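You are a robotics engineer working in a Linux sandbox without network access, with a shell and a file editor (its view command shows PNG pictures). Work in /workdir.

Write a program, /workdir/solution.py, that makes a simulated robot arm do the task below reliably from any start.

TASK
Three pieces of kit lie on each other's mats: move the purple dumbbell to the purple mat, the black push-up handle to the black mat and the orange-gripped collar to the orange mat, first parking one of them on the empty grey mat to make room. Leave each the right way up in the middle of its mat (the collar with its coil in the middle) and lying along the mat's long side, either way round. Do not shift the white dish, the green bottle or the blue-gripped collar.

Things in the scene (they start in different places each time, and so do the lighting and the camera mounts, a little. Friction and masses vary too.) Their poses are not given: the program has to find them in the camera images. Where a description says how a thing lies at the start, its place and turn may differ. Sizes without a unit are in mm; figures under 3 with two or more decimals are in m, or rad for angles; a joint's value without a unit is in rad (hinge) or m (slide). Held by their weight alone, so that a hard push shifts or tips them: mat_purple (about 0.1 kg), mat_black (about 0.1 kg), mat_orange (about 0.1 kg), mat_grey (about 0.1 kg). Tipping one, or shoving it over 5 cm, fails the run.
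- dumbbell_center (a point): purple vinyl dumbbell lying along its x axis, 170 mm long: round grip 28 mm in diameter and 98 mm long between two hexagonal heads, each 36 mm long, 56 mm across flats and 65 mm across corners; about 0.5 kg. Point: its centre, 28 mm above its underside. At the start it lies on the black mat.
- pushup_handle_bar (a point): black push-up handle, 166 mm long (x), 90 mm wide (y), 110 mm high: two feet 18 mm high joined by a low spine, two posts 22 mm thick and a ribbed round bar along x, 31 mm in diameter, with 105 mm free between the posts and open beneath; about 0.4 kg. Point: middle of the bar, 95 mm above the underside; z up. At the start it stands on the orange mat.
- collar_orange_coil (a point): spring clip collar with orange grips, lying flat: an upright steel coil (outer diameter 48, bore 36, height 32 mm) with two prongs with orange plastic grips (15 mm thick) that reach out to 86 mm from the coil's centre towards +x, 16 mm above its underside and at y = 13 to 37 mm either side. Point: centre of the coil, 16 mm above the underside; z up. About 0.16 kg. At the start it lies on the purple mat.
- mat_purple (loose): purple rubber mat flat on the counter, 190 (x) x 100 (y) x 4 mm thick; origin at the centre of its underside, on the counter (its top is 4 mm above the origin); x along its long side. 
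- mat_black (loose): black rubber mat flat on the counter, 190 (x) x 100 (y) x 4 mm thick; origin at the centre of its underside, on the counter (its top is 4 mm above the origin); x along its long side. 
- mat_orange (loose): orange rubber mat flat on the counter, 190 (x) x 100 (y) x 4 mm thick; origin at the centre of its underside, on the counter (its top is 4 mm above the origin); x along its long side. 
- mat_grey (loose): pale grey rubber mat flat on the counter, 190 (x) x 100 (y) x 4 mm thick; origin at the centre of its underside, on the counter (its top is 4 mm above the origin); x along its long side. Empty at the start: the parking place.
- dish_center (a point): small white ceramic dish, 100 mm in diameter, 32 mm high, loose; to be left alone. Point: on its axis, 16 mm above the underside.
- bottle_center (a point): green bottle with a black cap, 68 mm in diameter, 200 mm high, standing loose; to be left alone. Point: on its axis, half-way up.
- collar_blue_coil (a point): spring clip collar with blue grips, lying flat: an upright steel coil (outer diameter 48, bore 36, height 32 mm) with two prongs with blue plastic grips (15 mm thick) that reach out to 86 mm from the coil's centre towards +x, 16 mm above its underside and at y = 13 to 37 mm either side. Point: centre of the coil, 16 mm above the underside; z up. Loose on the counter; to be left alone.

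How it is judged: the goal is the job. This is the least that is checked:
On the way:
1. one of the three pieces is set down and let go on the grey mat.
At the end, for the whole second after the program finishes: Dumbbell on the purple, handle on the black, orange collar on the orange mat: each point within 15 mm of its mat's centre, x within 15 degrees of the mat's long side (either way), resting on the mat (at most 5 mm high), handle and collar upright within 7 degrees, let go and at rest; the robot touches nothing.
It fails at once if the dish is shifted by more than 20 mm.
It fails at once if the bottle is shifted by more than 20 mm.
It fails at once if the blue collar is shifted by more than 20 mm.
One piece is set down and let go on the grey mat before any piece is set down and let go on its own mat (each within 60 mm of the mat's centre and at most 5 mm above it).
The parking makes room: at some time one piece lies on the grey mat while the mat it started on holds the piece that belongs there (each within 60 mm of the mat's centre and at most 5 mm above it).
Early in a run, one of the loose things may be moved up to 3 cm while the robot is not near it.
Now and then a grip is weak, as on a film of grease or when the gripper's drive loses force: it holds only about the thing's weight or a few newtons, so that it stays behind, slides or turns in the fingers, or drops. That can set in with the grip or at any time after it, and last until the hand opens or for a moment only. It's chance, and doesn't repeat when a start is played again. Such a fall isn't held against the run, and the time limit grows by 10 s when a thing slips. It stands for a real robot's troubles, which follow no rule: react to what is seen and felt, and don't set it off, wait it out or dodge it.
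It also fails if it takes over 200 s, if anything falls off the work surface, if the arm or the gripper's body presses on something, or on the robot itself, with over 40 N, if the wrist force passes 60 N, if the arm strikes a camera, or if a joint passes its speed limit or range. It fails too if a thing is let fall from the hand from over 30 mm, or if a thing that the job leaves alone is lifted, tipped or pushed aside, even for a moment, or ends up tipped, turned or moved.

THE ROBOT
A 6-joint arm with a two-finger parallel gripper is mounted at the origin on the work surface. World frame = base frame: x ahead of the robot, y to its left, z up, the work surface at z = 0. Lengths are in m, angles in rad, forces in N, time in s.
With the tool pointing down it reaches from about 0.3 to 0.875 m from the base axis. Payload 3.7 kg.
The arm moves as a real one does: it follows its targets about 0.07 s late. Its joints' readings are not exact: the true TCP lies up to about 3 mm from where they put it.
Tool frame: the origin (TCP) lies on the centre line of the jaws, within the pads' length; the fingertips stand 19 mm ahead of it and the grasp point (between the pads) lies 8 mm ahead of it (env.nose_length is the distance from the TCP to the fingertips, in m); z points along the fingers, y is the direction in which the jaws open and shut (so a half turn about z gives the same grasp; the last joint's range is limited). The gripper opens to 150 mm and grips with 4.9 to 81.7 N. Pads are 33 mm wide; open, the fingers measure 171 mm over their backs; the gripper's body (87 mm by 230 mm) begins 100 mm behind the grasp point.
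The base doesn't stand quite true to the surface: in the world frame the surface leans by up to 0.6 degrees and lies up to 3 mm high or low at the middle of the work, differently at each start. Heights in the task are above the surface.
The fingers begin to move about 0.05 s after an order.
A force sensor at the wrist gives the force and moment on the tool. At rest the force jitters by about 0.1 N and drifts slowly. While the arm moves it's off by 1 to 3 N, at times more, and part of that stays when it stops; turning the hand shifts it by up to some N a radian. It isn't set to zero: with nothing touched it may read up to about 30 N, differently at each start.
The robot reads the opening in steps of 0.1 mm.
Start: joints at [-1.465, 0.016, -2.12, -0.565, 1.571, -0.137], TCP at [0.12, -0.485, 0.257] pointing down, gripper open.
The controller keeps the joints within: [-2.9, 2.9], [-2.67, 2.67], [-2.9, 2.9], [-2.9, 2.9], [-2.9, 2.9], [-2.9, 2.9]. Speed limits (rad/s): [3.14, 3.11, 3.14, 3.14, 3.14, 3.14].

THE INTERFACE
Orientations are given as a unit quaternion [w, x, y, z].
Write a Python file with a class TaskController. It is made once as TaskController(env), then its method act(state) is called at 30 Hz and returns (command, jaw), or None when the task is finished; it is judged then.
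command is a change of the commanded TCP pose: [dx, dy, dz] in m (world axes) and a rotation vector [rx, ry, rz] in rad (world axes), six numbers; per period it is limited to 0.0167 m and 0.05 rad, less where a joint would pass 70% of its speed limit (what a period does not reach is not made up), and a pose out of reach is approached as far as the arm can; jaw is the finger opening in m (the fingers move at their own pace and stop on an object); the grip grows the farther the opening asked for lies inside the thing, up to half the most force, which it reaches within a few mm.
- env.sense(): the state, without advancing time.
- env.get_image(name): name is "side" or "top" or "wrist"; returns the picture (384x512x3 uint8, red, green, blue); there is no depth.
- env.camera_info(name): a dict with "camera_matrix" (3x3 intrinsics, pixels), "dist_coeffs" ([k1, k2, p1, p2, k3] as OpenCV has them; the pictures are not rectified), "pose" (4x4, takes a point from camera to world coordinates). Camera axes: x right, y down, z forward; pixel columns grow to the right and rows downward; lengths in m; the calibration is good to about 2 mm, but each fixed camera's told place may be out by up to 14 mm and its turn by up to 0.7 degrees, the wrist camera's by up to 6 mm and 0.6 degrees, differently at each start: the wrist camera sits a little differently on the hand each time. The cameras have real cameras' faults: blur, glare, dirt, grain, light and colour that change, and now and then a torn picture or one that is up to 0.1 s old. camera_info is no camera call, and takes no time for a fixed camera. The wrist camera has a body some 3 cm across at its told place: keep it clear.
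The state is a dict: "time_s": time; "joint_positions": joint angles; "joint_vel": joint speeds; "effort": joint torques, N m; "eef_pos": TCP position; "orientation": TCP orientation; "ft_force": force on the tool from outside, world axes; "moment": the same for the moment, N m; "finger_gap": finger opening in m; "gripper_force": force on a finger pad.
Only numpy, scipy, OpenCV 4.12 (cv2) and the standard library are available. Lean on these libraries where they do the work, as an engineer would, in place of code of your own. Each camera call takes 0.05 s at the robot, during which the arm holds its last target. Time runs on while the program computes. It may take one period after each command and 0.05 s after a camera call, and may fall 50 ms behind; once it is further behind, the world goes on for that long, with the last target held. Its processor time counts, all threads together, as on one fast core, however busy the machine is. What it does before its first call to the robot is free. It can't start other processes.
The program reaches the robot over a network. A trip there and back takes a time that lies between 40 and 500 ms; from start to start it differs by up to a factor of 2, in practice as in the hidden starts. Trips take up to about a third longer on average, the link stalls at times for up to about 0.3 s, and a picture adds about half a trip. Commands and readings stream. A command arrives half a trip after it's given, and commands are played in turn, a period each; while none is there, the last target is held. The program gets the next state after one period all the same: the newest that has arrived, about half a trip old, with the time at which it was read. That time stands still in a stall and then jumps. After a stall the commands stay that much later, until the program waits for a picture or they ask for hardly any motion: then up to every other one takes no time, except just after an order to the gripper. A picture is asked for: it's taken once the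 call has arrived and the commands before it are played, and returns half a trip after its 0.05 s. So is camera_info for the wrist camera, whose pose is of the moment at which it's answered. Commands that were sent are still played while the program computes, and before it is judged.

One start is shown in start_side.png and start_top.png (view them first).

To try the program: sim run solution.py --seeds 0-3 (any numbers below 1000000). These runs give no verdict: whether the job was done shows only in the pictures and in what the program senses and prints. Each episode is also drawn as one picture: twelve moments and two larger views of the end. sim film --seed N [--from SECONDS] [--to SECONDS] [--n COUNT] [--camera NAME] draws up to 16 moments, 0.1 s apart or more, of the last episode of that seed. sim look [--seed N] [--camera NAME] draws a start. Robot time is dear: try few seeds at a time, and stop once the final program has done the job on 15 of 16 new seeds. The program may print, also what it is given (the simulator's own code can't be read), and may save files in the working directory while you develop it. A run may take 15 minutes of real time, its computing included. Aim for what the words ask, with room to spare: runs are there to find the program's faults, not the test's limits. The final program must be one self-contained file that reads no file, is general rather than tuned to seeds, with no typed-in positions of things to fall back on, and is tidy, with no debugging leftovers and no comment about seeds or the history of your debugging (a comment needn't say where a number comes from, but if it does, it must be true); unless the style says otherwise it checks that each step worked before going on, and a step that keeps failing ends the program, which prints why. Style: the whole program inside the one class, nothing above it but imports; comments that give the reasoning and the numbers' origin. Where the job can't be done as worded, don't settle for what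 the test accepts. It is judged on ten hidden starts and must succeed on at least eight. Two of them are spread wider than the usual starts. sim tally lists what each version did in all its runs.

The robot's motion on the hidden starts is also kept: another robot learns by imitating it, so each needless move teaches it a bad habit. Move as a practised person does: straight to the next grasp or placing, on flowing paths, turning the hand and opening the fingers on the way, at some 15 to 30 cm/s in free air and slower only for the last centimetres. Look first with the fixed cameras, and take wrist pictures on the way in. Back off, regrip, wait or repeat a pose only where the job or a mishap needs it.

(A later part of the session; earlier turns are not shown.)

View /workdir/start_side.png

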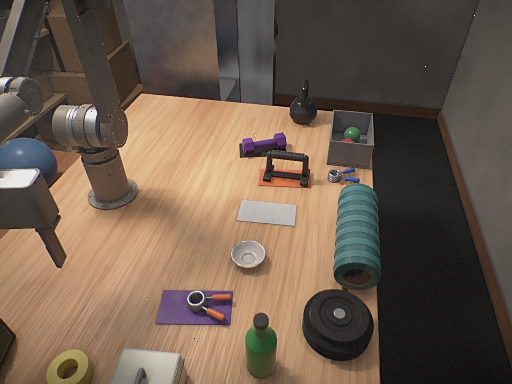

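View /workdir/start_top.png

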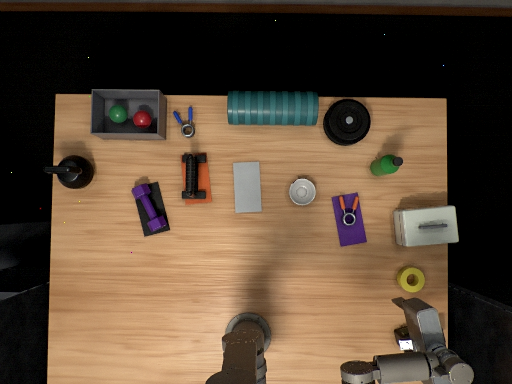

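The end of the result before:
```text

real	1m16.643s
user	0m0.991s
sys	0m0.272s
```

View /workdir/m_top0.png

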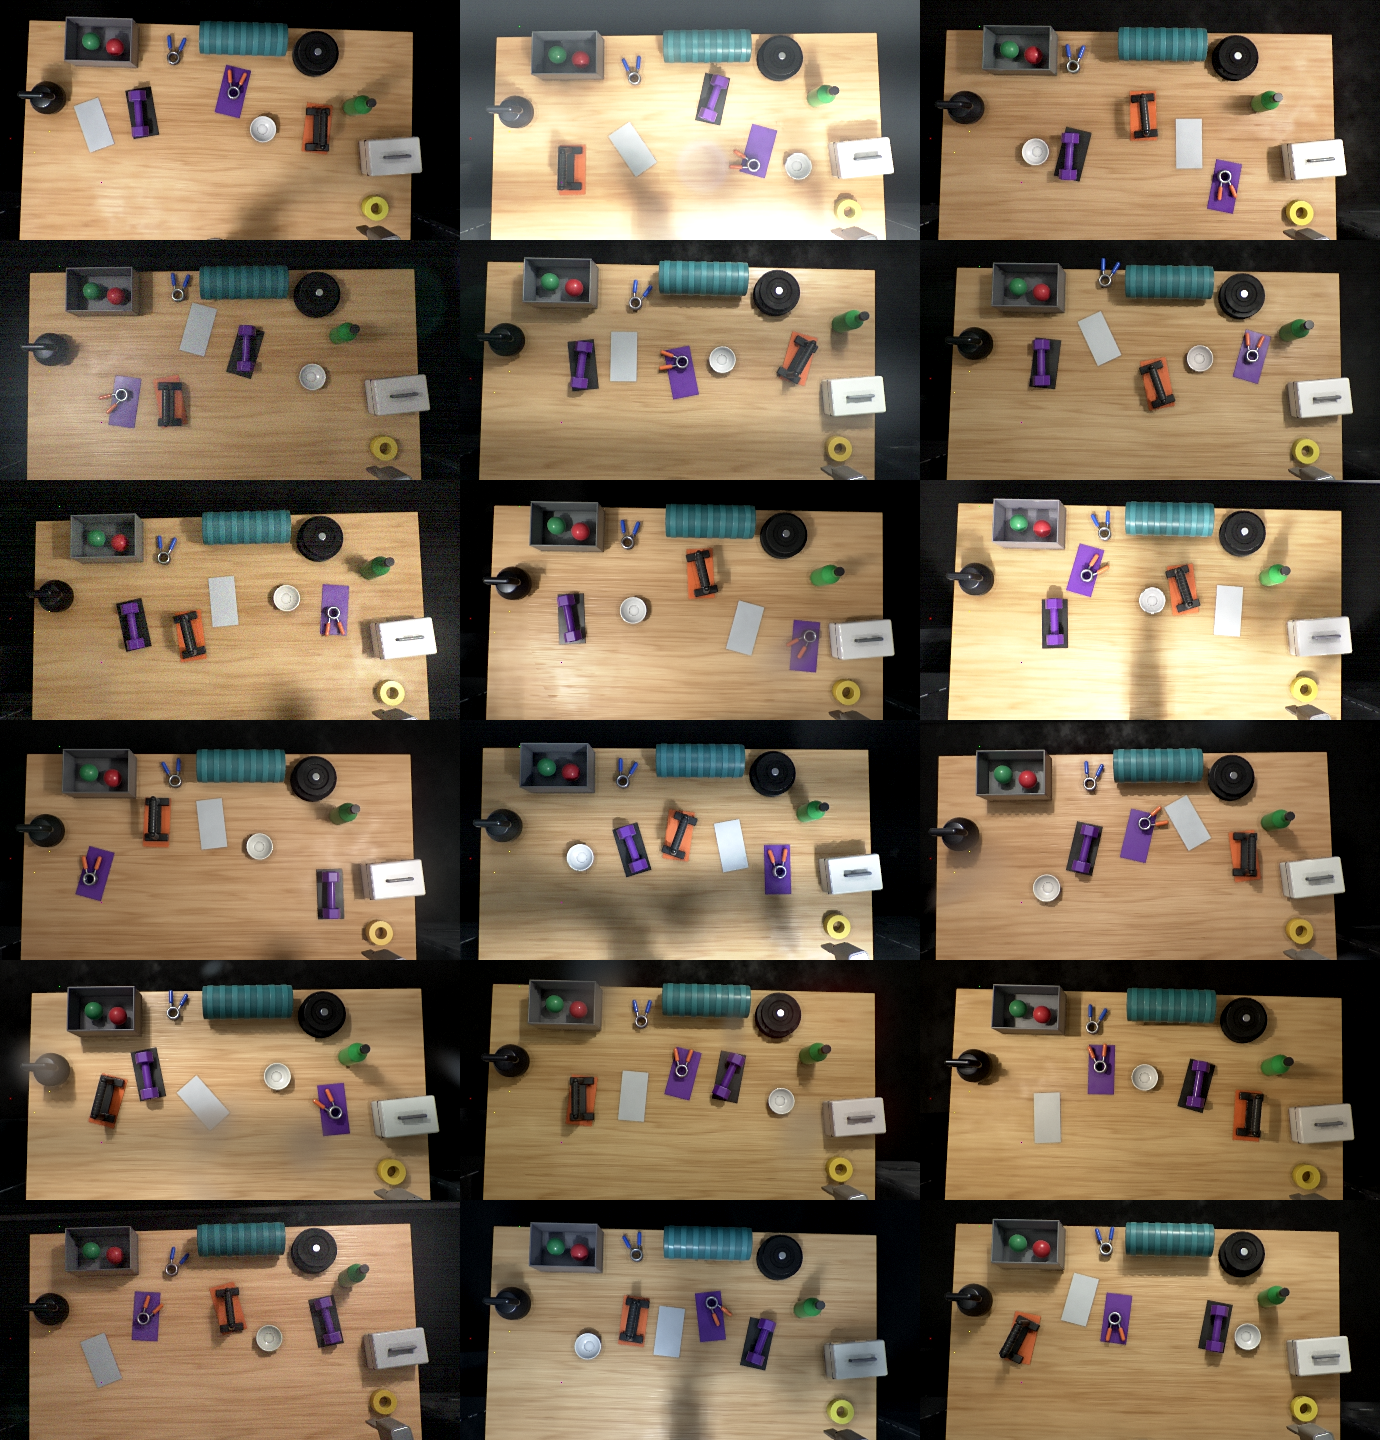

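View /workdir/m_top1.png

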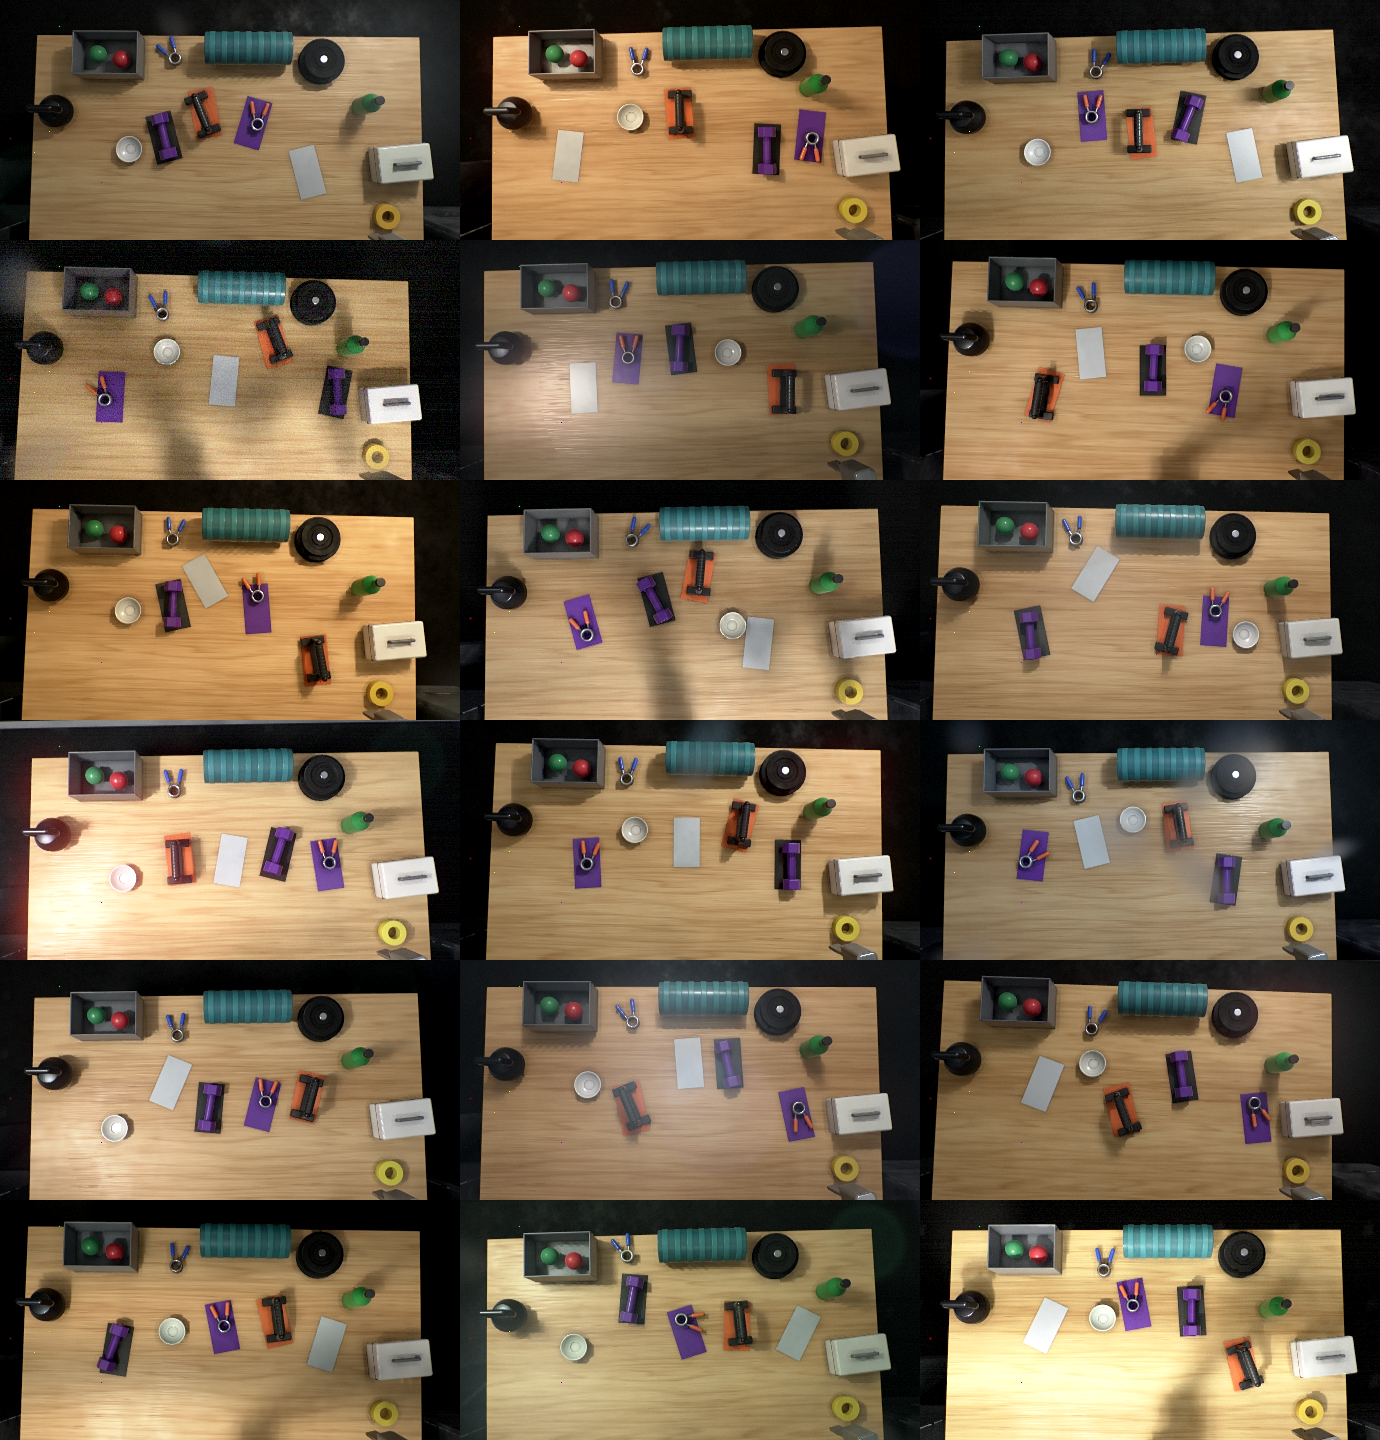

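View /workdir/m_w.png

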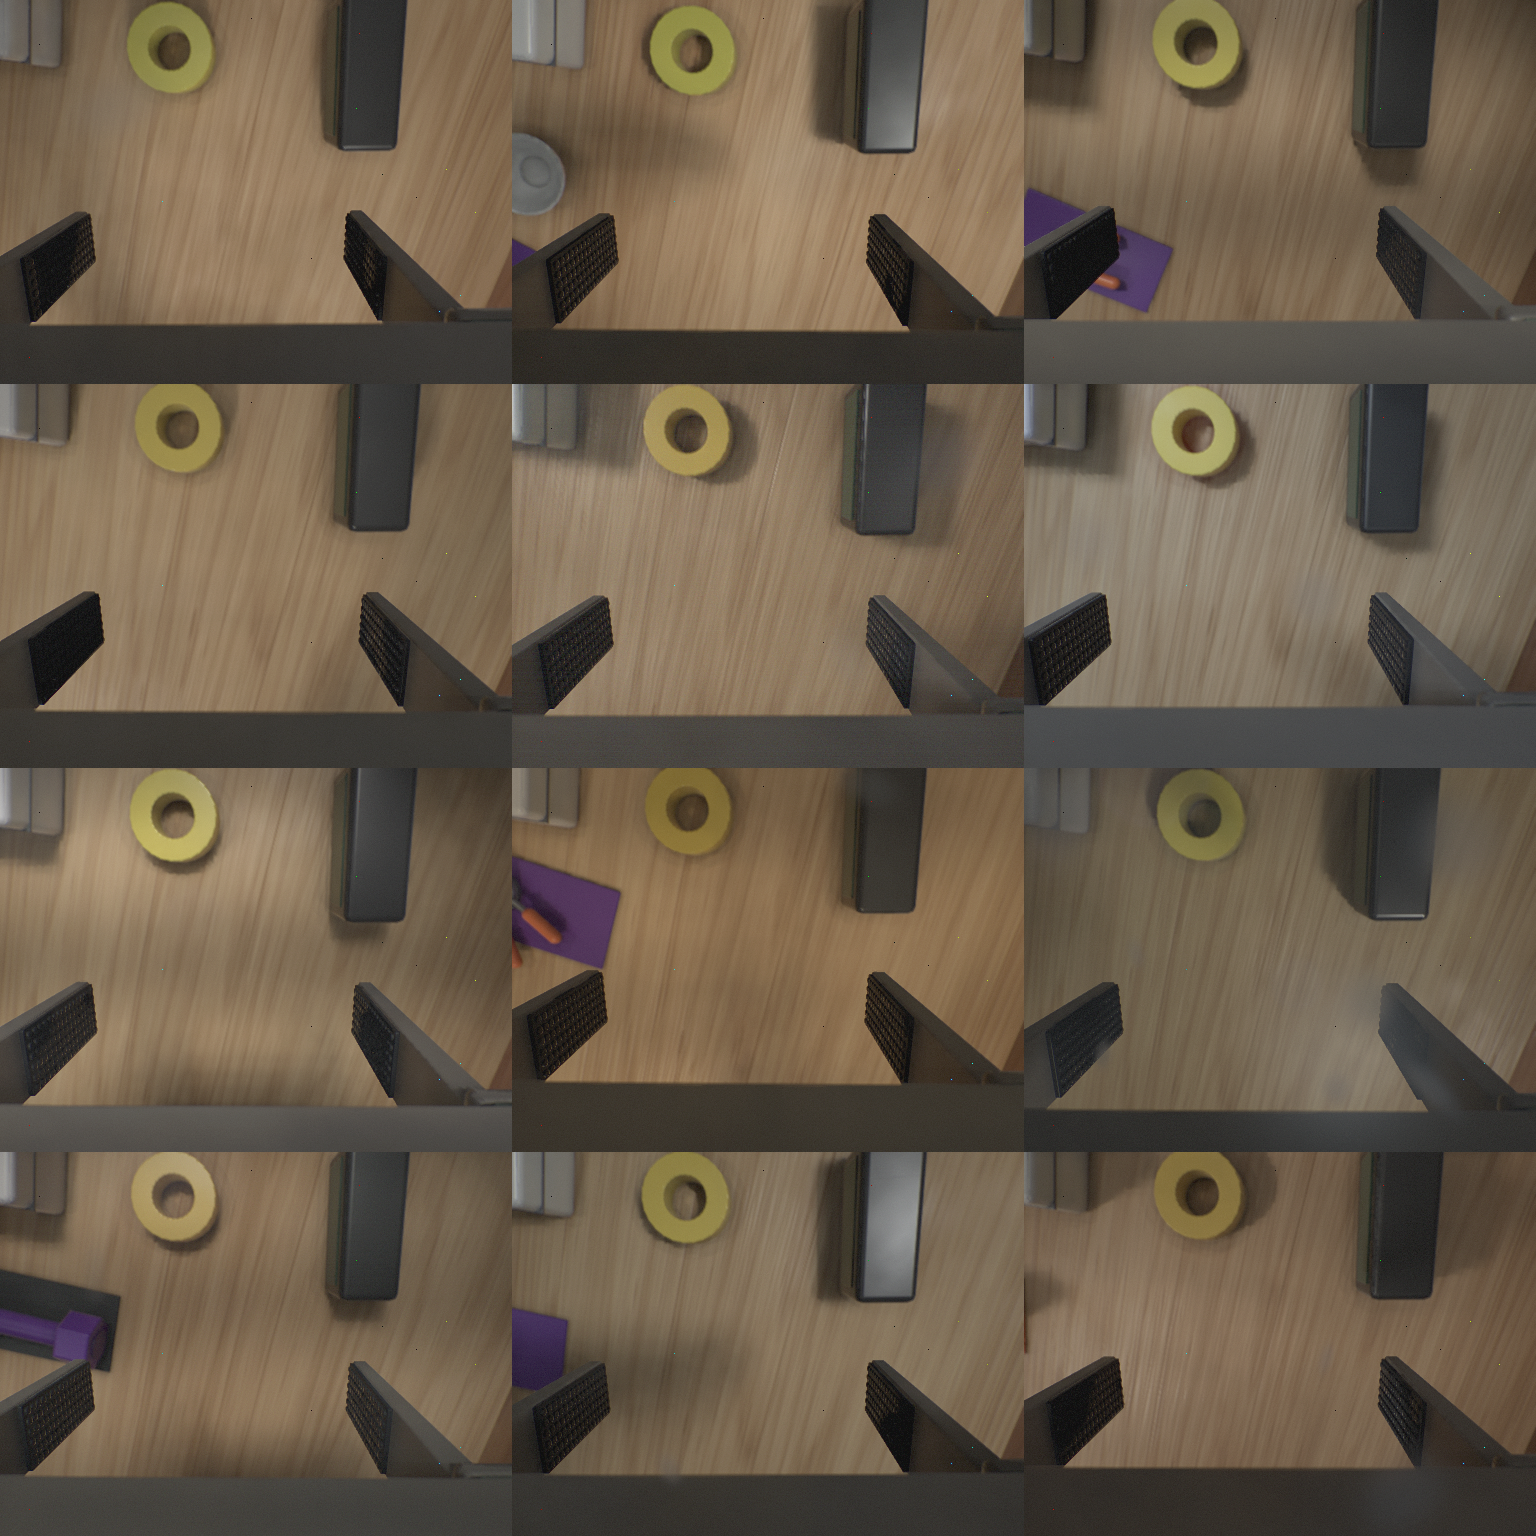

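```bash
cd /workdir; cat > t_col.py <<'E'
import cv2,numpy as np
def maps(img):
    f=cv2.GaussianBlur(cv2.medianBlur(img,3),(0,0),.7).astype(np.float32)
    s=cv2.resize(f,(64,48),interpolation=cv2.INTER_AREA)
    r,g,b=cv2.split(s)
    wood=((r>g)&(g>b)&(r>1.15*b)&(r<1.75*g)&(r>60)).astype(np.float32)
    ref=np.median(s[wood>0],axis=0)
    wood*= (np.abs(np.log((s[...,0]+5)/(s[...,1]+5)*ref[1]/ref[0]))<.2)
    w=cv2.GaussianBlur(wood,(0,0),3)[...,None]
    loc=(cv2.GaussianBlur(s*wood[...,None],(0,0),3)+.02*ref)/(w+.02)
    loc=cv2.resize(loc,(512,384))
    q=np.log((f+12)/(loc+12))
    R,G,B=cv2.split(q)
    ramp=lambda v,a,b:np.clip((v-a)/(b-a),0,1)
    lum=(R+G+B)/3
    P=ramp(B-G,.3,.55)*ramp(R-G,-.15,-.05)
    O=ramp(R-G,.15,.35)*ramp(R-B,0,.2)
    K=ramp(-np.maximum(R,G),.35,.7)*(1-P)
    W=ramp(B-R,.12,.3)*ramp(G,-.55,-.3)*(1-P)
    Gr=ramp(G-R,.35,.6)*ramp(G-B,-.05,.15)
    return P,O,K,W,Gr
out=[]
for i in range(10,46):
    im=cv2.imread(f'looks/top_{i}.png')
    P,O,K,W,G=maps(im[...,::-1].copy())
    v=np.full(im.shape,(90,120,140),np.float32)
    for m,c in ((K,(0,0,0)),(W,(255,255,255)),(P,(255,0,200)),(O,(0,100,255)),(G,(0,255,0))):
        v=v*(1-m[...,None])+m[...,None]*np.array(c)
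    out.append(v[70:310,30:490].astype(np.uint8))
for k in range(2): cv2.imwrite(f'm_top{k}.png',np.vstack([np.hstack(out[k*18+r*3:k*18+r*3+3]) for r in range(6)]))
E
python3 t_col.py
```

View /workdir/m_top0.png

View /workdir/m_top1.png

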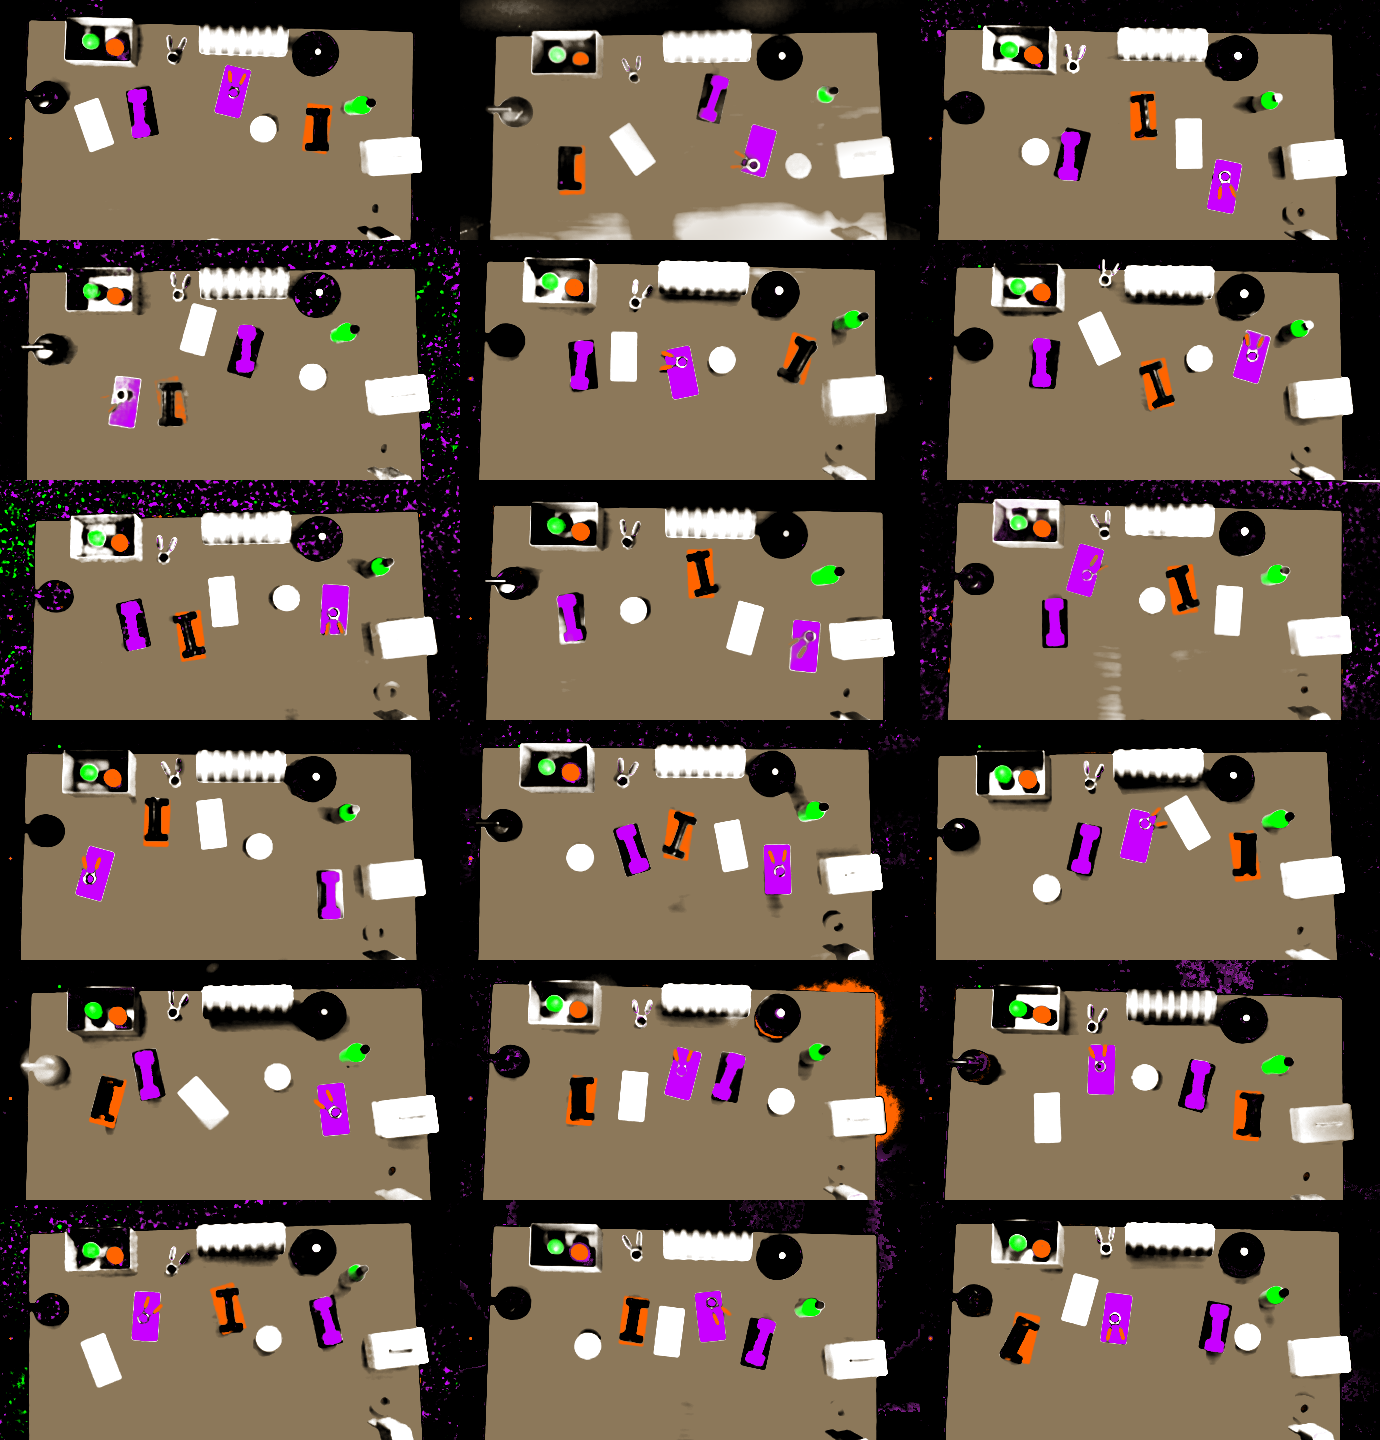

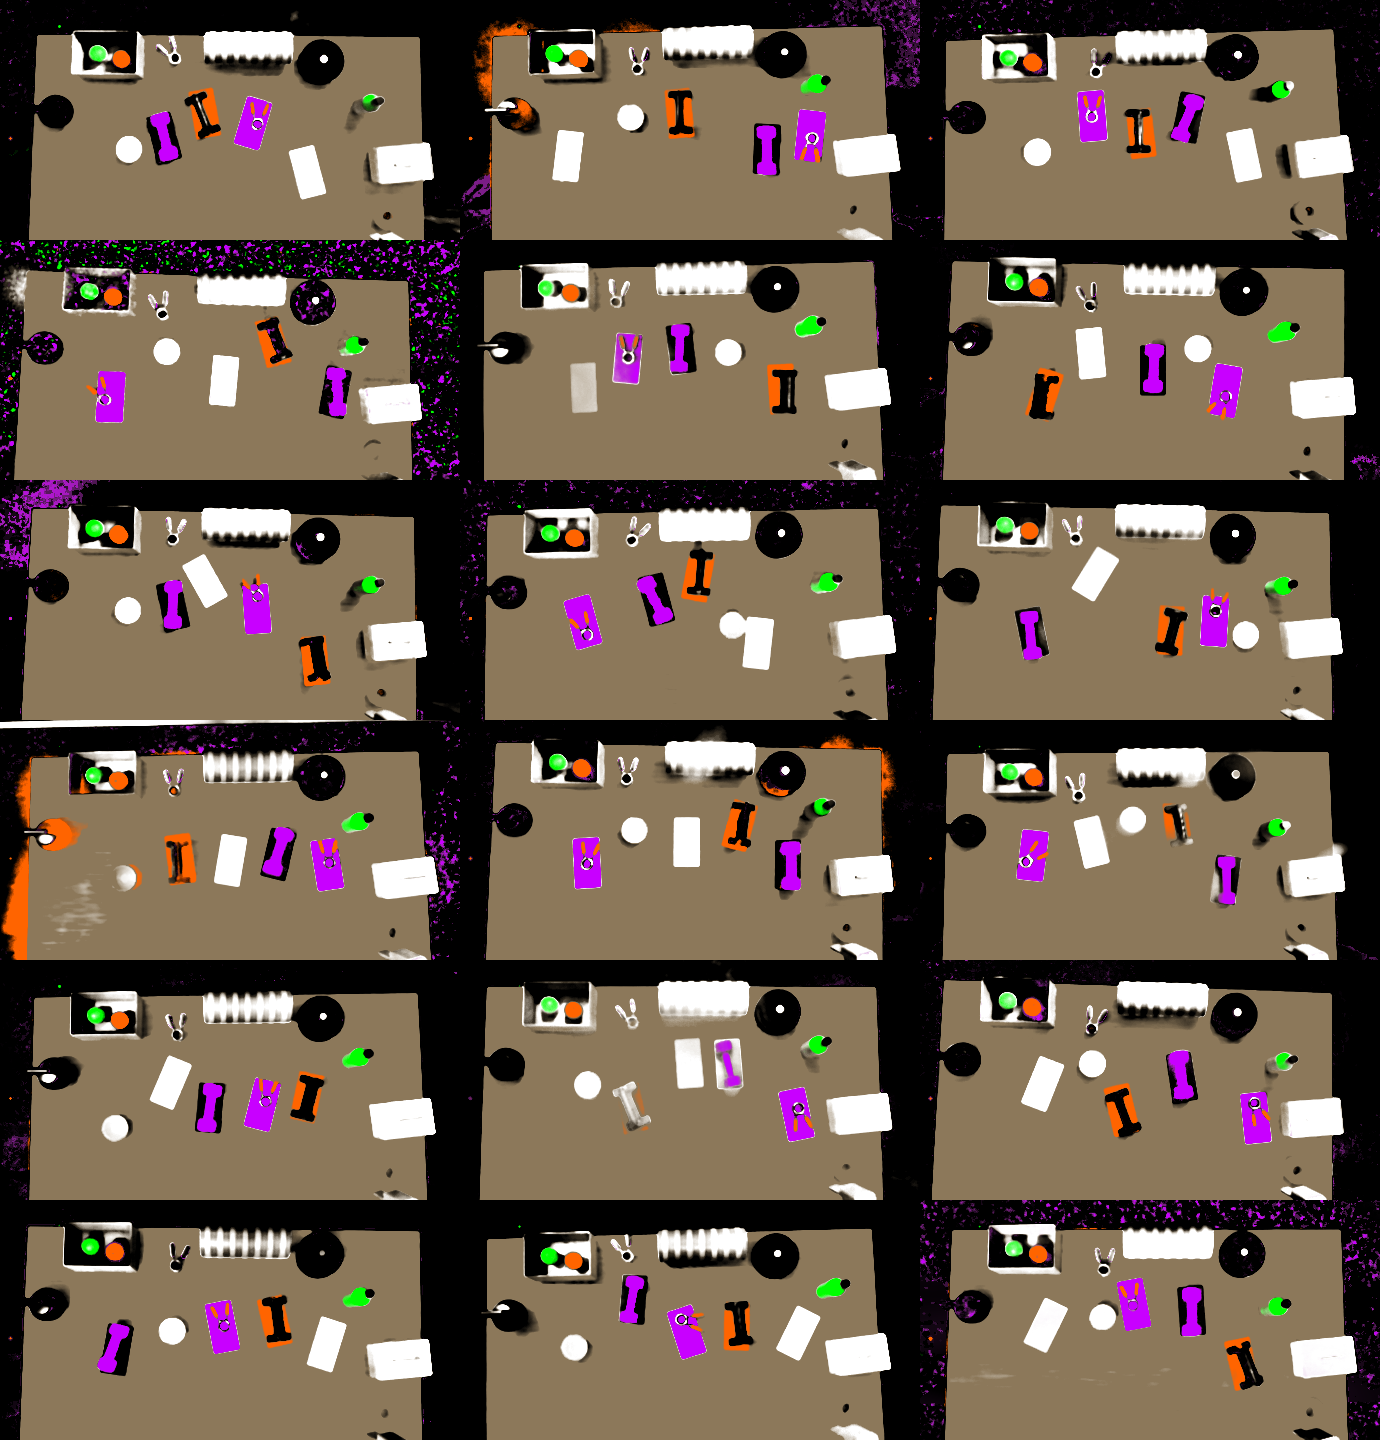

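```bash
cd /workdir; cat > v0.py <<'E'
import cv2, numpy as np
from scipy.spatial.transform import Rotation
class Vis:
    RGB=dict(wood=(215,170,120),purple=(92,42,130),black=(35,32,32),orange=(205,85,40),grey=(185,185,185),white=(215,212,208),green=(55,125,40),steel=(140,135,135),blue=(40,70,160))
    OPP=np.array([[1/3,1/3,1/3],[1.2,-1.2,0],[0,-1.2,1.2]],np.float32)
    def models(s):
        def box(x0,x1,y,z0,z1): return np.array([(a,b,c) for a in(x0,x1) for b in(-y,y) for c in(z0,z1)])/1000
        def rod(a,b,r,n=16):
            a,b=np.array(a,float),np.array(b,float); d=(b-a)/np.linalg.norm(b-a)
            u=np.cross(d,(0,0,1)) if abs(d[2])<.9 else np.array([1.,0,0]); u/=np.linalg.norm(u)
            t=np.arange(n)*2*np.pi/n; ring=r*(np.outer(np.cos(t),u)+np.outer(np.sin(t),np.cross(d,u)))
            return np.vstack([a+ring,b+ring])/1000
        M={}
        for c in('purple','black','orange','grey'): M[c]=[(box(-95,95,50,-4,0),c)]
        M['dumbbell']=[(rod((-49,0,28),(49,0,28),14),'purple')]+[(rod((k*49,0,28),(k*85,0,28),32.4,6),'purple') for k in(-1,1)]
        M['handle']=[(box(k*49,k*83,45,0,18),'black') for k in(-1,1)]+[(box(-50,50,12,0,10),'black')]+[(box(k*52.5,k*74.5,11,18,95),'black') for k in(-1,1)]+[(rod((-75,0,95),(75,0,95),15.5),'black')]
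        for n,c in(('collar','orange'),('blue','blue')):
            M[n]=[(rod((42,k*20,16),(84,k*30,16),7.5),c) for k in(-1,1)]+[(rod((0,0,0),(0,0,32),24),'steel'),(rod((0,0,31),(0,0,32),18),'black')]
        M['dish']=[(np.vstack([rod((0,0,0),(0,0,1),30),rod((0,0,31),(0,0,32),50)]),'white')]
        M['bottle']=[(rod((0,0,0),(0,0,140),34),'green'),(rod((0,0,140),(0,0,200),15),'black')]
        s.M=M
    def view(s,img,info):
        K=info['camera_matrix']; T=info['pose']
        im=cv2.undistort(cv2.medianBlur(img,3),K,info['dist_coeffs'])
        return dict(f=cv2.transform(im.astype(np.float32),s.OPP),P=K@np.linalg.inv(T)[:3],C=T[:3,3],img=im)
    @staticmethod
    def frame(p):
        T=np.eye(4); c,sn=np.cos(p[3]),np.sin(p[3]); T[:2,:2]=[[c,-sn],[sn,c]]; T[:3,3]=p[:3]; return T
    def match(s,v,names,pose,reach,turns,cell,ground='wood',peaks=1):
        parts=[p for n in names for p in s.M[n]]
        level=np.mean([p[:,2].mean() for p,_ in parts]); out=[]
        for turn in turns:
            T=s.frame([pose[0],pose[1],pose[2]+level,pose[3]+turn])
            eye=np.linalg.inv(T)[:3]@np.append(v['C'],1)
            flat=[eye[:2]+(p[:,:2]-eye[:2])*eye[2]/(eye[2]-(p[:,2:]-level)) for p,_ in parts]
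            a=np.vstack(flat); lo=a.min(0)-.012; size=np.ceil((a.max(0)+.012-lo)/cell).astype(int)
            t=np.full((size[1],size[0],3),s.RGB[ground],np.uint8)
            for q,(_,c) in zip(flat,parts):
                cv2.fillConvexPoly(t,cv2.convexHull(((q-lo)/cell*16).astype(np.int32)),s.RGB[c],cv2.LINE_8,4)
            t=cv2.GaussianBlur(cv2.transform(t.astype(np.float32),s.OPP),(3,3),0)
            n=int(reach/cell); o=lo-n*cell
            H=v['P']@T@np.array([[cell,0,o[0]],[0,cell,o[1]],[0,0,0],[0,0,1]])
            w=cv2.warpPerspective(v['f'],H,tuple(size+2*n),flags=cv2.INTER_LINEAR|cv2.WARP_INVERSE_MAP,borderMode=cv2.BORDER_REPLICATE)
            sc=cv2.matchTemplate(w,t,cv2.TM_CCOEFF_NORMED)
            for _ in range(peaks):
                _,best,_,at=cv2.minMaxLoc(sc)
                xy=T[:2,:2]@((np.array(at)-n)*cell)+T[:2,3]
                out.append((best,np.array([*xy,pose[2],pose[3]+turn])))
                cv2.circle(sc,at,int(.08/cell),-1,-1)
        return sorted(out,key=lambda r:-r[0])
    def survey(s,v):
        st={'purple':['purple'],'black':['black','dumbbell'],'orange':['orange','handle'],'grey':['grey'],'dish':['dish'],'bottle':['bottle'],'blue':['blue']}
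        res={}
        for k,names in st.items():
            rnd=k in('dish','bottle')
            turns=[0] if rnd else np.radians(np.arange(-90,90,20)+10 if k!='blue' else np.arange(-180,180,30))
            c=s.match(v,names,[.55,0,.004,0],.62,turns,.008,peaks=4)
            cand=[]
            for sc,p in c:
                if .25<np.hypot(*p[:2])<1 and p[0]>.15 and all(np.hypot(*(p-q)[:2])>.06 for q in cand): cand.append(p)
                if len(cand)==4:break
            res[k]=sorted([s.match(v,names,p,.03,[0] if rnd else np.radians([-14,-7,0,7,14]),.004)[0] for p in cand],key=lambda r:-r[0])
        return res
if __name__=='__main__':
    import pickle,glob,time
    d=pickle.load(open(sorted(glob.glob('data/p_*'))[0],'rb')); s=Vis(); s.models(); out=[]
    cv2.setNumThreads(1)
    for i in range(10,46):
        im=cv2.imread(f'looks/top_{i}.png'); v=s.view(im[...,::-1].copy(),d['top_info'])
        t=time.time(); r=s.survey(v); t=time.time()-t
        print(i,'%.2f'%t,' | '.join(k+' '+' '.join('%.2f'%c[0] for c in r[k][:2]) for k in r))
        for k in r:
            p=r[k][0][1]
            for q,_ in s.M[k]:
                u=(v['P']@s.frame(p)@np.c_[q,np.ones(len(q))].T).T; u=u[:,:2]/u[:,2:]
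                cv2.polylines(im,[cv2.convexHull(u.round().astype(np.int32))],True,{'black':(0,255,255),'orange':(255,255,0),'purple':(0,255,0)}.get(k,(0,0,255)))
        out.append(im[70:310,30:490])
    for k in range(2): cv2.imwrite(f'm_top{k}.png',np.vstack([np.hstack(out[k*18+r*3:k*18+r*3+3]) for r in range(6)]))
E
python3 v0.py
```

View /workdir/m_top1.png

```text
10 0.27 purple 0.81 0.68 | black 0.85 0.58 | orange 0.87 0.45 | grey 0.90 0.57 | dish 0.77 0.71 | bottle 0.78 0.45 | blue 0.84 0.41
11 0.28 purple 0.81 0.67 | black 0.81 0.63 | orange 0.90 0.48 | grey 0.71 0.47 | dish 0.79 0.61 | bottle 0.66 0.40 | blue 0.83 0.46
12 0.29 purple 0.76 0.61 | black 0.84 0.61 | orange 0.86 0.54 | grey 0.80 0.50 | dish 0.77 0.69 | bottle 0.69 0.44 | blue 0.75 0.41
13 0.29 purple 0.75 0.65 | black 0.82 0.60 | orange 0.81 0.43 | grey 0.84 0.59 | dish 0.82 0.68 | bottle 0.81 0.40 | blue 0.77 0.44
14 0.29 purple 0.76 0.66 | black 0.83 0.56 | orange 0.84 0.45 | grey 0.81 0.47 | dish 0.73 0.72 | bottle 0.75 0.44 | blue 0.75 0.41
15 0.28 purple 0.71 0.65 | black 0.86 0.54 | orange 0.83 0.53 | grey 0.78 0.51 | dish 0.72 0.67 | bottle 0.71 0.43 | blue 0.46 0.39
16 0.28 purple 0.74 0.67 | black 0.89 0.55 | orange 0.87 0.47 | grey 0.83 0.54 | dish 0.74 0.70 | bottle 0.73 0.38 | blue 0.86 0.41
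17 0.29 purple 0.80 0.62 | black 0.79 0.62 | orange 0.83 0.50 | grey 0.86 0.52 | dish 0.75 0.69 | bottle 0.81 0.41 | blue 0.83 0.43
18 0.28 purple 0.78 0.67 | black 0.87 0.62 | orange 0.84 0.44 | grey 0.78 0.60 | dish 0.84 0.66 | bottle 0.44 0.44 | blue 0.85 0.43
19 0.29 purple 0.75 0.66 | black 0.84 0.51 | orange 0.88 0.49 | grey 0.85 0.52 | dish 0.75 0.71 | bottle 0.71 0.47 | blue 0.75 0.43
20 0.28 purple 0.71 0.64 | black 0.85 0.51 | orange 0.77 0.51 | grey 0.70 0.57 | dish 0.79 0.66 | bottle 0.69 0.53 | blue 0.84 0.43
21 0.27 purple 0.83 0.67 | black 0.88 0.61 | orange 0.86 0.46 | grey 0.83 0.58 | dish 0.75 0.68 | bottle 0.79 0.41 | blue 0.78 0.42
22 0.28 purple 0.75 0.65 | black 0.84 0.54 | orange 0.86 0.47 | grey 0.66 0.50 | dish 0.73 0.71 | bottle 0.78 0.41 | blue 0.69 0.38
23 0.29 purple 0.79 0.70 | black 0.79 0.58 | orange 0.86 0.49 | grey 0.84 0.53 | dish 0.76 0.70 | bottle 0.73 0.35 | blue 0.78 0.41
24 0.30 purple 0.77 0.69 | black 0.89 0.55 | orange 0.92 0.49 | grey 0.85 0.51 | dish 0.76 0.70 | bottle 0.78 0.35 | blue 0.81 0.44
25 0.31 purple 0.78 0.64 | black 0.83 0.59 | orange 0.82 0.46 | grey 0.91 0.51 | dish 0.67 0.65 | bottle 0.69 0.47 | blue 0.77 0.43
26 0.30 purple 0.83 0.67 | black 0.84 0.58 | orange 0.89 0.40 | grey 0.84 0.58 | dish 0.78 0.70 | bottle 0.77 0.44 | blue 0.86 0.43
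27 0.29 purple 0.77 0.68 | black 0.88 0.52 | orange 0.89 0.52 | grey 0.81 0.44 | dish 0.72 0.71 | bottle 0.76 0.35 | blue 0.77 0.39
28 0.30 purple 0.78 0.64 | black 0.85 0.57 | orange 0.83 0.55 | grey 0.86 0.50 | dish 0.73 0.70 | bottle 0.70 0.41 | blue 0.73 0.43
29 0.31 purple 0.73 0.66 | black 0.84 0.47 | orange 0.85 0.45 | grey 0.85 0.44 | dish 0.68 0.68 | bottle 0.72 0.47 | blue 0.79 0.46
30 0.31 purple 0.73 0.68 | black 0.81 0.52 | orange 0.83 0.56 | grey 0.77 0.52 | dish 0.80 0.67 | bottle 0.69 0.44 | blue 0.73 0.41
31 0.27 purple 0.76 0.68 | black 0.84 0.59 | orange 0.88 0.41 | grey 0.84 0.50 | dish 0.75 0.69 | bottle 0.72 0.45 | blue 0.84 0.42
32 0.29 purple 0.69 0.67 | black 0.80 0.50 | orange 0.85 0.46 | grey 0.59 0.48 | dish 0.75 0.59 | bottle 0.80 0.41 | blue 0.72 0.41
33 0.30 purple 0.77 0.68 | black 0.90 0.53 | orange 0.86 0.44 | grey 0.87 0.53 | dish 0.81 0.70 | bottle 0.82 0.41 | blue 0.87 0.48
34 0.30 purple 0.81 0.69 | black 0.80 0.58 | orange 0.81 0.61 | grey 0.89 0.52 | dish 0.71 0.68 | bottle 0.72 0.47 | blue 0.77 0.41
35 0.29 purple 0.74 0.66 | black 0.83 0.55 | orange 0.83 0.47 | grey 0.77 0.46 | dish 0.65 0.59 | bottle 0.72 0.43 | blue 0.83 0.45
36 0.28 purple 0.83 0.69 | black 0.84 0.55 | orange 0.87 0.49 | grey 0.85 0.50 | dish 0.76 0.68 | bottle 0.77 0.49 | blue 0.84 0.43
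37 0.28 purple 0.78 0.68 | black 0.82 0.53 | orange 0.74 0.46 | grey 0.89 0.53 | dish 0.68 0.68 | bottle 0.84 0.40 | blue 0.79 0.44
38 0.28 purple 0.77 0.68 | black 0.85 0.56 | orange 0.82 0.50 | grey 0.88 0.46 | dish 0.71 0.70 | bottle 0.72 0.45 | blue 0.81 0.41
39 0.29 purple 0.76 0.65 | black 0.83 0.53 | orange 0.78 0.52 | grey 0.81 0.54 | dish 0.83 0.69 | bottle 0.69 0.41 | blue 0.84 0.47
40 0.28 purple 0.78 0.69 | black 0.90 0.53 | orange 0.87 0.44 | grey 0.84 0.47 | dish 0.69 0.67 | bottle 0.83 0.44 | blue 0.82 0.37
41 0.28 purple 0.77 0.69 | black 0.80 0.55 | orange 0.83 0.41 | grey 0.79 0.49 | dish 0.77 0.71 | bottle 0.79 0.46 | blue 0.83 0.40
42 0.28 purple 0.75 0.69 | black 0.86 0.55 | orange 0.82 0.47 | grey 0.84 0.46 | dish 0.72 0.68 | bottle 0.73 0.45 | blue 0.81 0.42
43 0.28 purple 0.78 0.68 | black 0.81 0.54 | orange 0.88 0.45 | grey 0.79 0.52 | dish 0.74 0.68 | bottle 0.81 0.46 | blue 0.83 0.43
44 0.28 purple 0.80 0.71 | black 0.86 0.59 | orange 0.87 0.43 | grey 0.90 0.47 | dish 0.68 0.67 | bottle 0.80 0.34 | blue 0.70 0.42
45 0.28 purple 0.78 0.70 | black 0.83 0.54 | orange 0.85 0.41 | grey 0.82 0.55 | dish 0.74 0.64 | bottle 0.83 0.39 | blue 0.84 0.41
```

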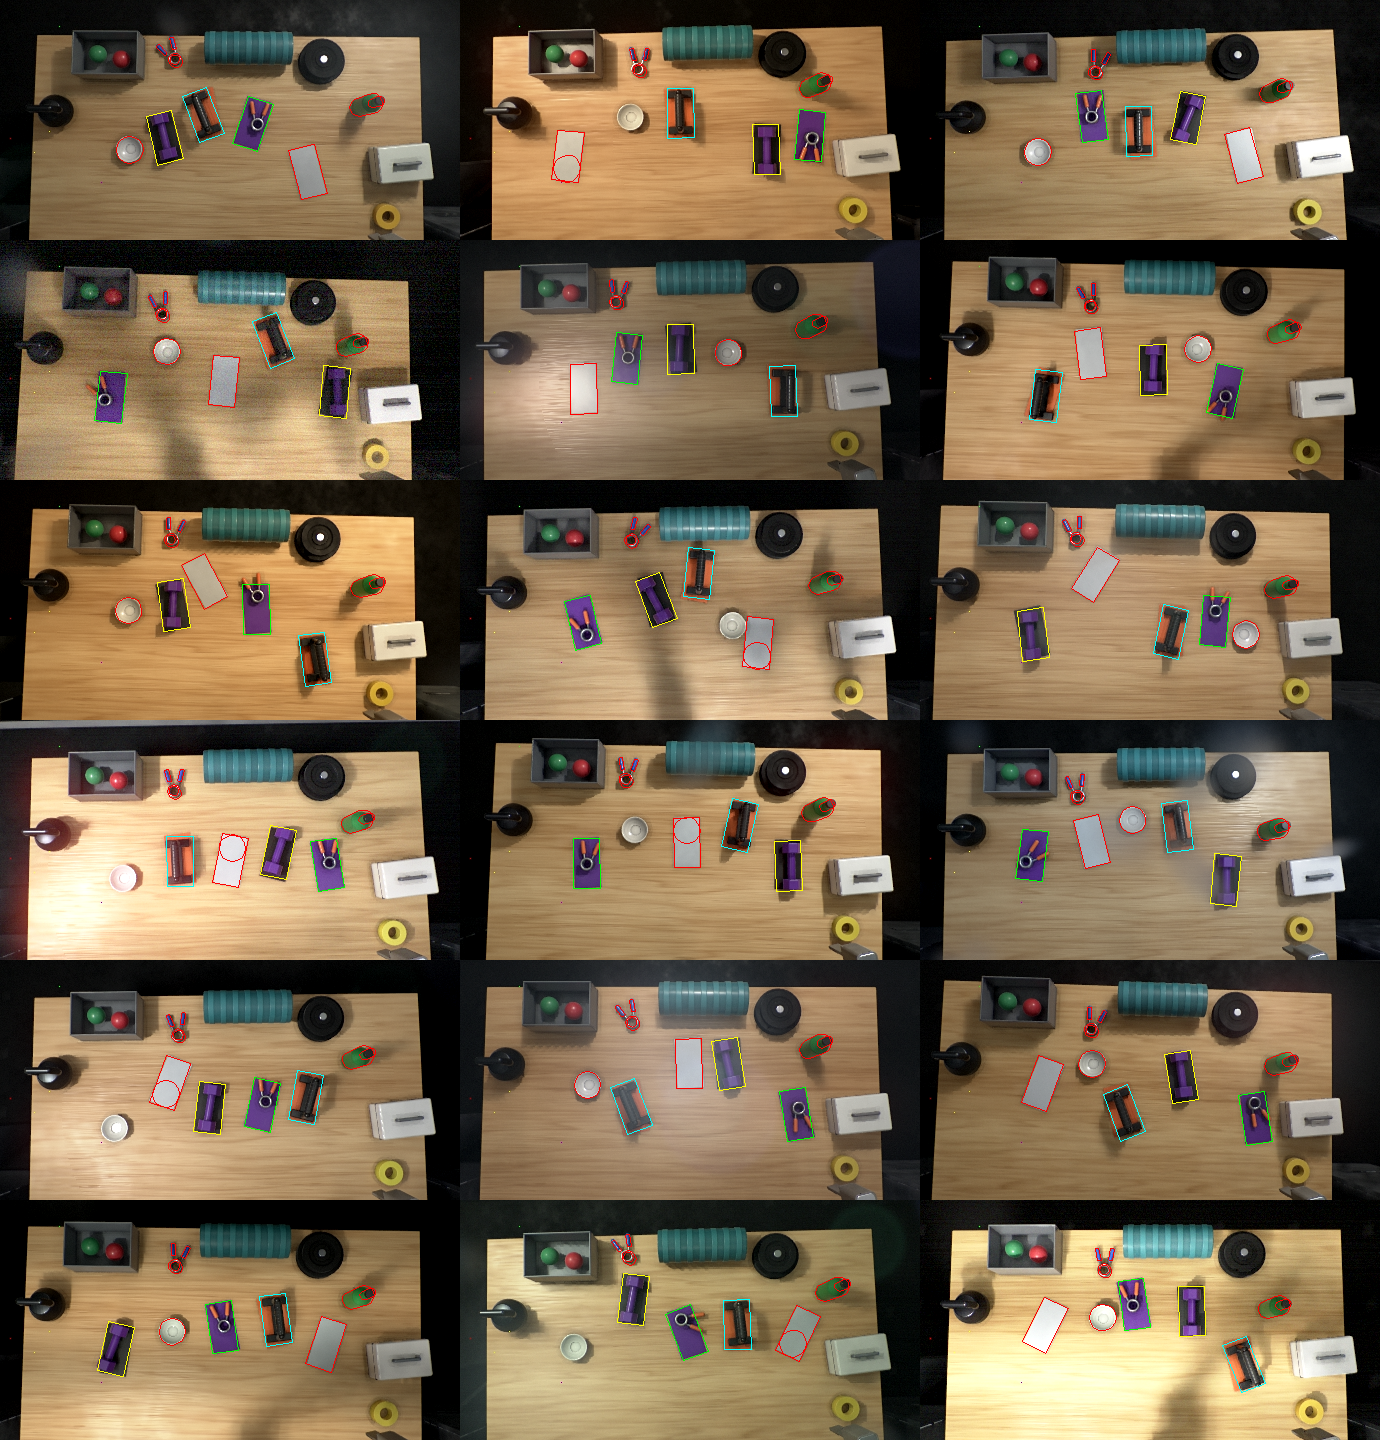

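```bash
cd /workdir; python3 - <<'E'
src=open('v0.py').read().split("if __name__")[0]
src+='''
import pickle,time
class TaskController(Vis):
    def __init__(s,env):
        s.env=env; s.models(); s.g=s.run(); s.log=[]; s.pics=[]; s.tag=''
    def act(s,st):
        s.st=st
        try: c=next(s.g)
        except StopIteration:
            pickle.dump(dict(log=s.log,pics=s.pics),open('data/m_%d.pkl'%int(time.time()*1000),'wb')); return None
        s.log.append((s.tag,dict(st),s.p.copy(),s.jaw)); return c,s.jaw
    def go(s,p,v=.25,T=None):
        p=np.array(p,float); a=s.p.copy(); d=p-a
        n=int(30*(T or max(.5,1.6*np.linalg.norm(d[:3])/v,1.6*abs(d[3])/1.1)))
        for i in range(1,n+1):
            q=a+d*((1-np.cos(np.pi*i/n))/2 if not T else i/n); e=q-s.p; s.p=q
            yield np.array([e[0],e[1],e[2],0,0,e[3]])
            if T and s.st['ft_force'][2]-s.f0>8: break
    def wait(s,n):
        for _ in range(n): yield np.zeros(6)
    def pic(s,name,cam='wrist'):
        im=s.env.get_image(cam); st=s.env.sense(); info=s.env.camera_info(cam)
        s.pics.append((name,cam,im,info,dict(st),s.p.copy())); return s.view(im,info)
    def run(s):
        R=Rotation.from_quat(s.st['orientation'],scalar_first=True).as_matrix()
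        s.p=np.array([*s.st['eef_pos'],np.arctan2(R[1,0],R[0,0])]); s.jaw=.15
        s.pic('start'); s.pic('side','side'); v=s.pic('top','top'); r=s.survey(v)
        for mat,piece,h,w in(('purple','collar',.016,.048),('black','dumbbell',.028,.028),('orange','handle',.095,.031)):
            m=r[mat][0][1]
            s.tag='travel'; s.jaw=w+.04
            yield from s.go([*s.p[:2],.26,s.p[3]])
            yield from s.go([m[0]-.04,m[1],.26,m[3]])
            yield from s.go([m[0]-.04,m[1],h+.095,m[3]]); yield from s.wait(5)
            u=s.pic('hover_'+piece)
            turns=np.radians(np.arange(-180,180,8) if piece=='collar' else np.arange(-30,31,3))
            sc,p=s.match(u,[piece],m,.06,turns,.003,mat)[0]; print(piece,sc,p,m)
            yaw=(p[3]+np.pi/2)%np.pi-np.pi/2
            z=h+.004+.008+(.005 if piece=='collar' else -.003)
            yield from s.go([p[0],p[1],z+.04,yaw]); s.tag='down'
            yield from s.go([p[0],p[1],z,yaw],.06); yield from s.wait(5); s.pic('at_'+piece)
            s.tag='close'; s.jaw=w+.004; yield from s.wait(20)
            for k in range(16): s.jaw=w+.002-k*.0005; yield from s.wait(3)
            yield from s.wait(10); s.tag='lift'
            yield from s.go([p[0],p[1],z+.04,yaw],.1); yield from s.wait(15); s.pic('held_'+piece)
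            s.tag='aside'; yield from s.go([p[0]-.08,p[1],z+.04,yaw],.2); yield from s.wait(5); s.pic('aside_'+piece)
            yield from s.go([p[0],p[1],z+.04,yaw],.2)
            yield from s.go([p[0],p[1],z+.003,yaw],.1); yield from s.wait(10); s.f0=s.st['ft_force'][2]; s.tag='press'
            yield from s.go([p[0],p[1],z-.003,yaw],T=1.5); yield from s.wait(12)
            s.tag='open'; s.jaw=w+.03; yield from s.wait(20); s.pic('rel_'+piece)
            s.tag='up'; yield from s.go([p[0],p[1],z+.06,yaw])
'''
open('probe2.py','w').write(src)
E
time sim run probe2.py --seeds 31; sim run probe2.py --seeds 15; ls data
```

```text
seed 31: ran (62.66 s, 0.41 s of it while the program computed)
  peaks (forces smoothed over 0.04 s; joint_speed as a share of its limit): {'wrist_N': 25.67, 'joint_speed': 0.36}
  printed:
    collar 0.42022809386253357 [0.41553017 0.40760136 0.004      0.62831853] [0.442 0.412 0.004 0.   ]
    dumbbell 0.614599347114563 [ 0.46032506 -0.45762271  0.004       0.03490659] [ 0.478      -0.448       0.004      -0.12217305]
    handle 0.6468566060066223 [ 0.66077498 -0.22105997  0.004       0.40142573] [ 0.66830446 -0.20808665  0.004       0.34906585]
seed 31 drawn, picture: /workdir/pics/film_3_31.png
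1 run
seed 15: ran (65.69 s, 0.36 s of it while the program computed)
  peaks (forces smoothed over 0.04 s; joint_speed as a share of its limit): {'wrist_N': 19.07, 'joint_speed': 0.3}
  printed:
    collar 0.5543357133865356 [ 0.56852667 -0.39526352  0.004      -0.15707963] [ 0.57148973 -0.39573282  0.004      -0.2268928 ]
    dumbbell 0.7286702990531921 [0.53299589 0.40015701 0.004      0.05235988] [0.53  0.4   0.004 0.   ]
    handle 0.6052285432815552 [ 0.45561361 -0.04089724  0.004       0.40142573] [ 0.45603074 -0.03420201  0.004       0.34906585]
seed 15 drawn, picture: /workdir/pics/film_4_15.png
1 run
m_1799224340871.pkl
m_1799224388128.pkl
p_1799223958486.pkl
p_1799223959110.pkl

real	0m50.135s
user	0m0.020s
sys	0m0.008s
```

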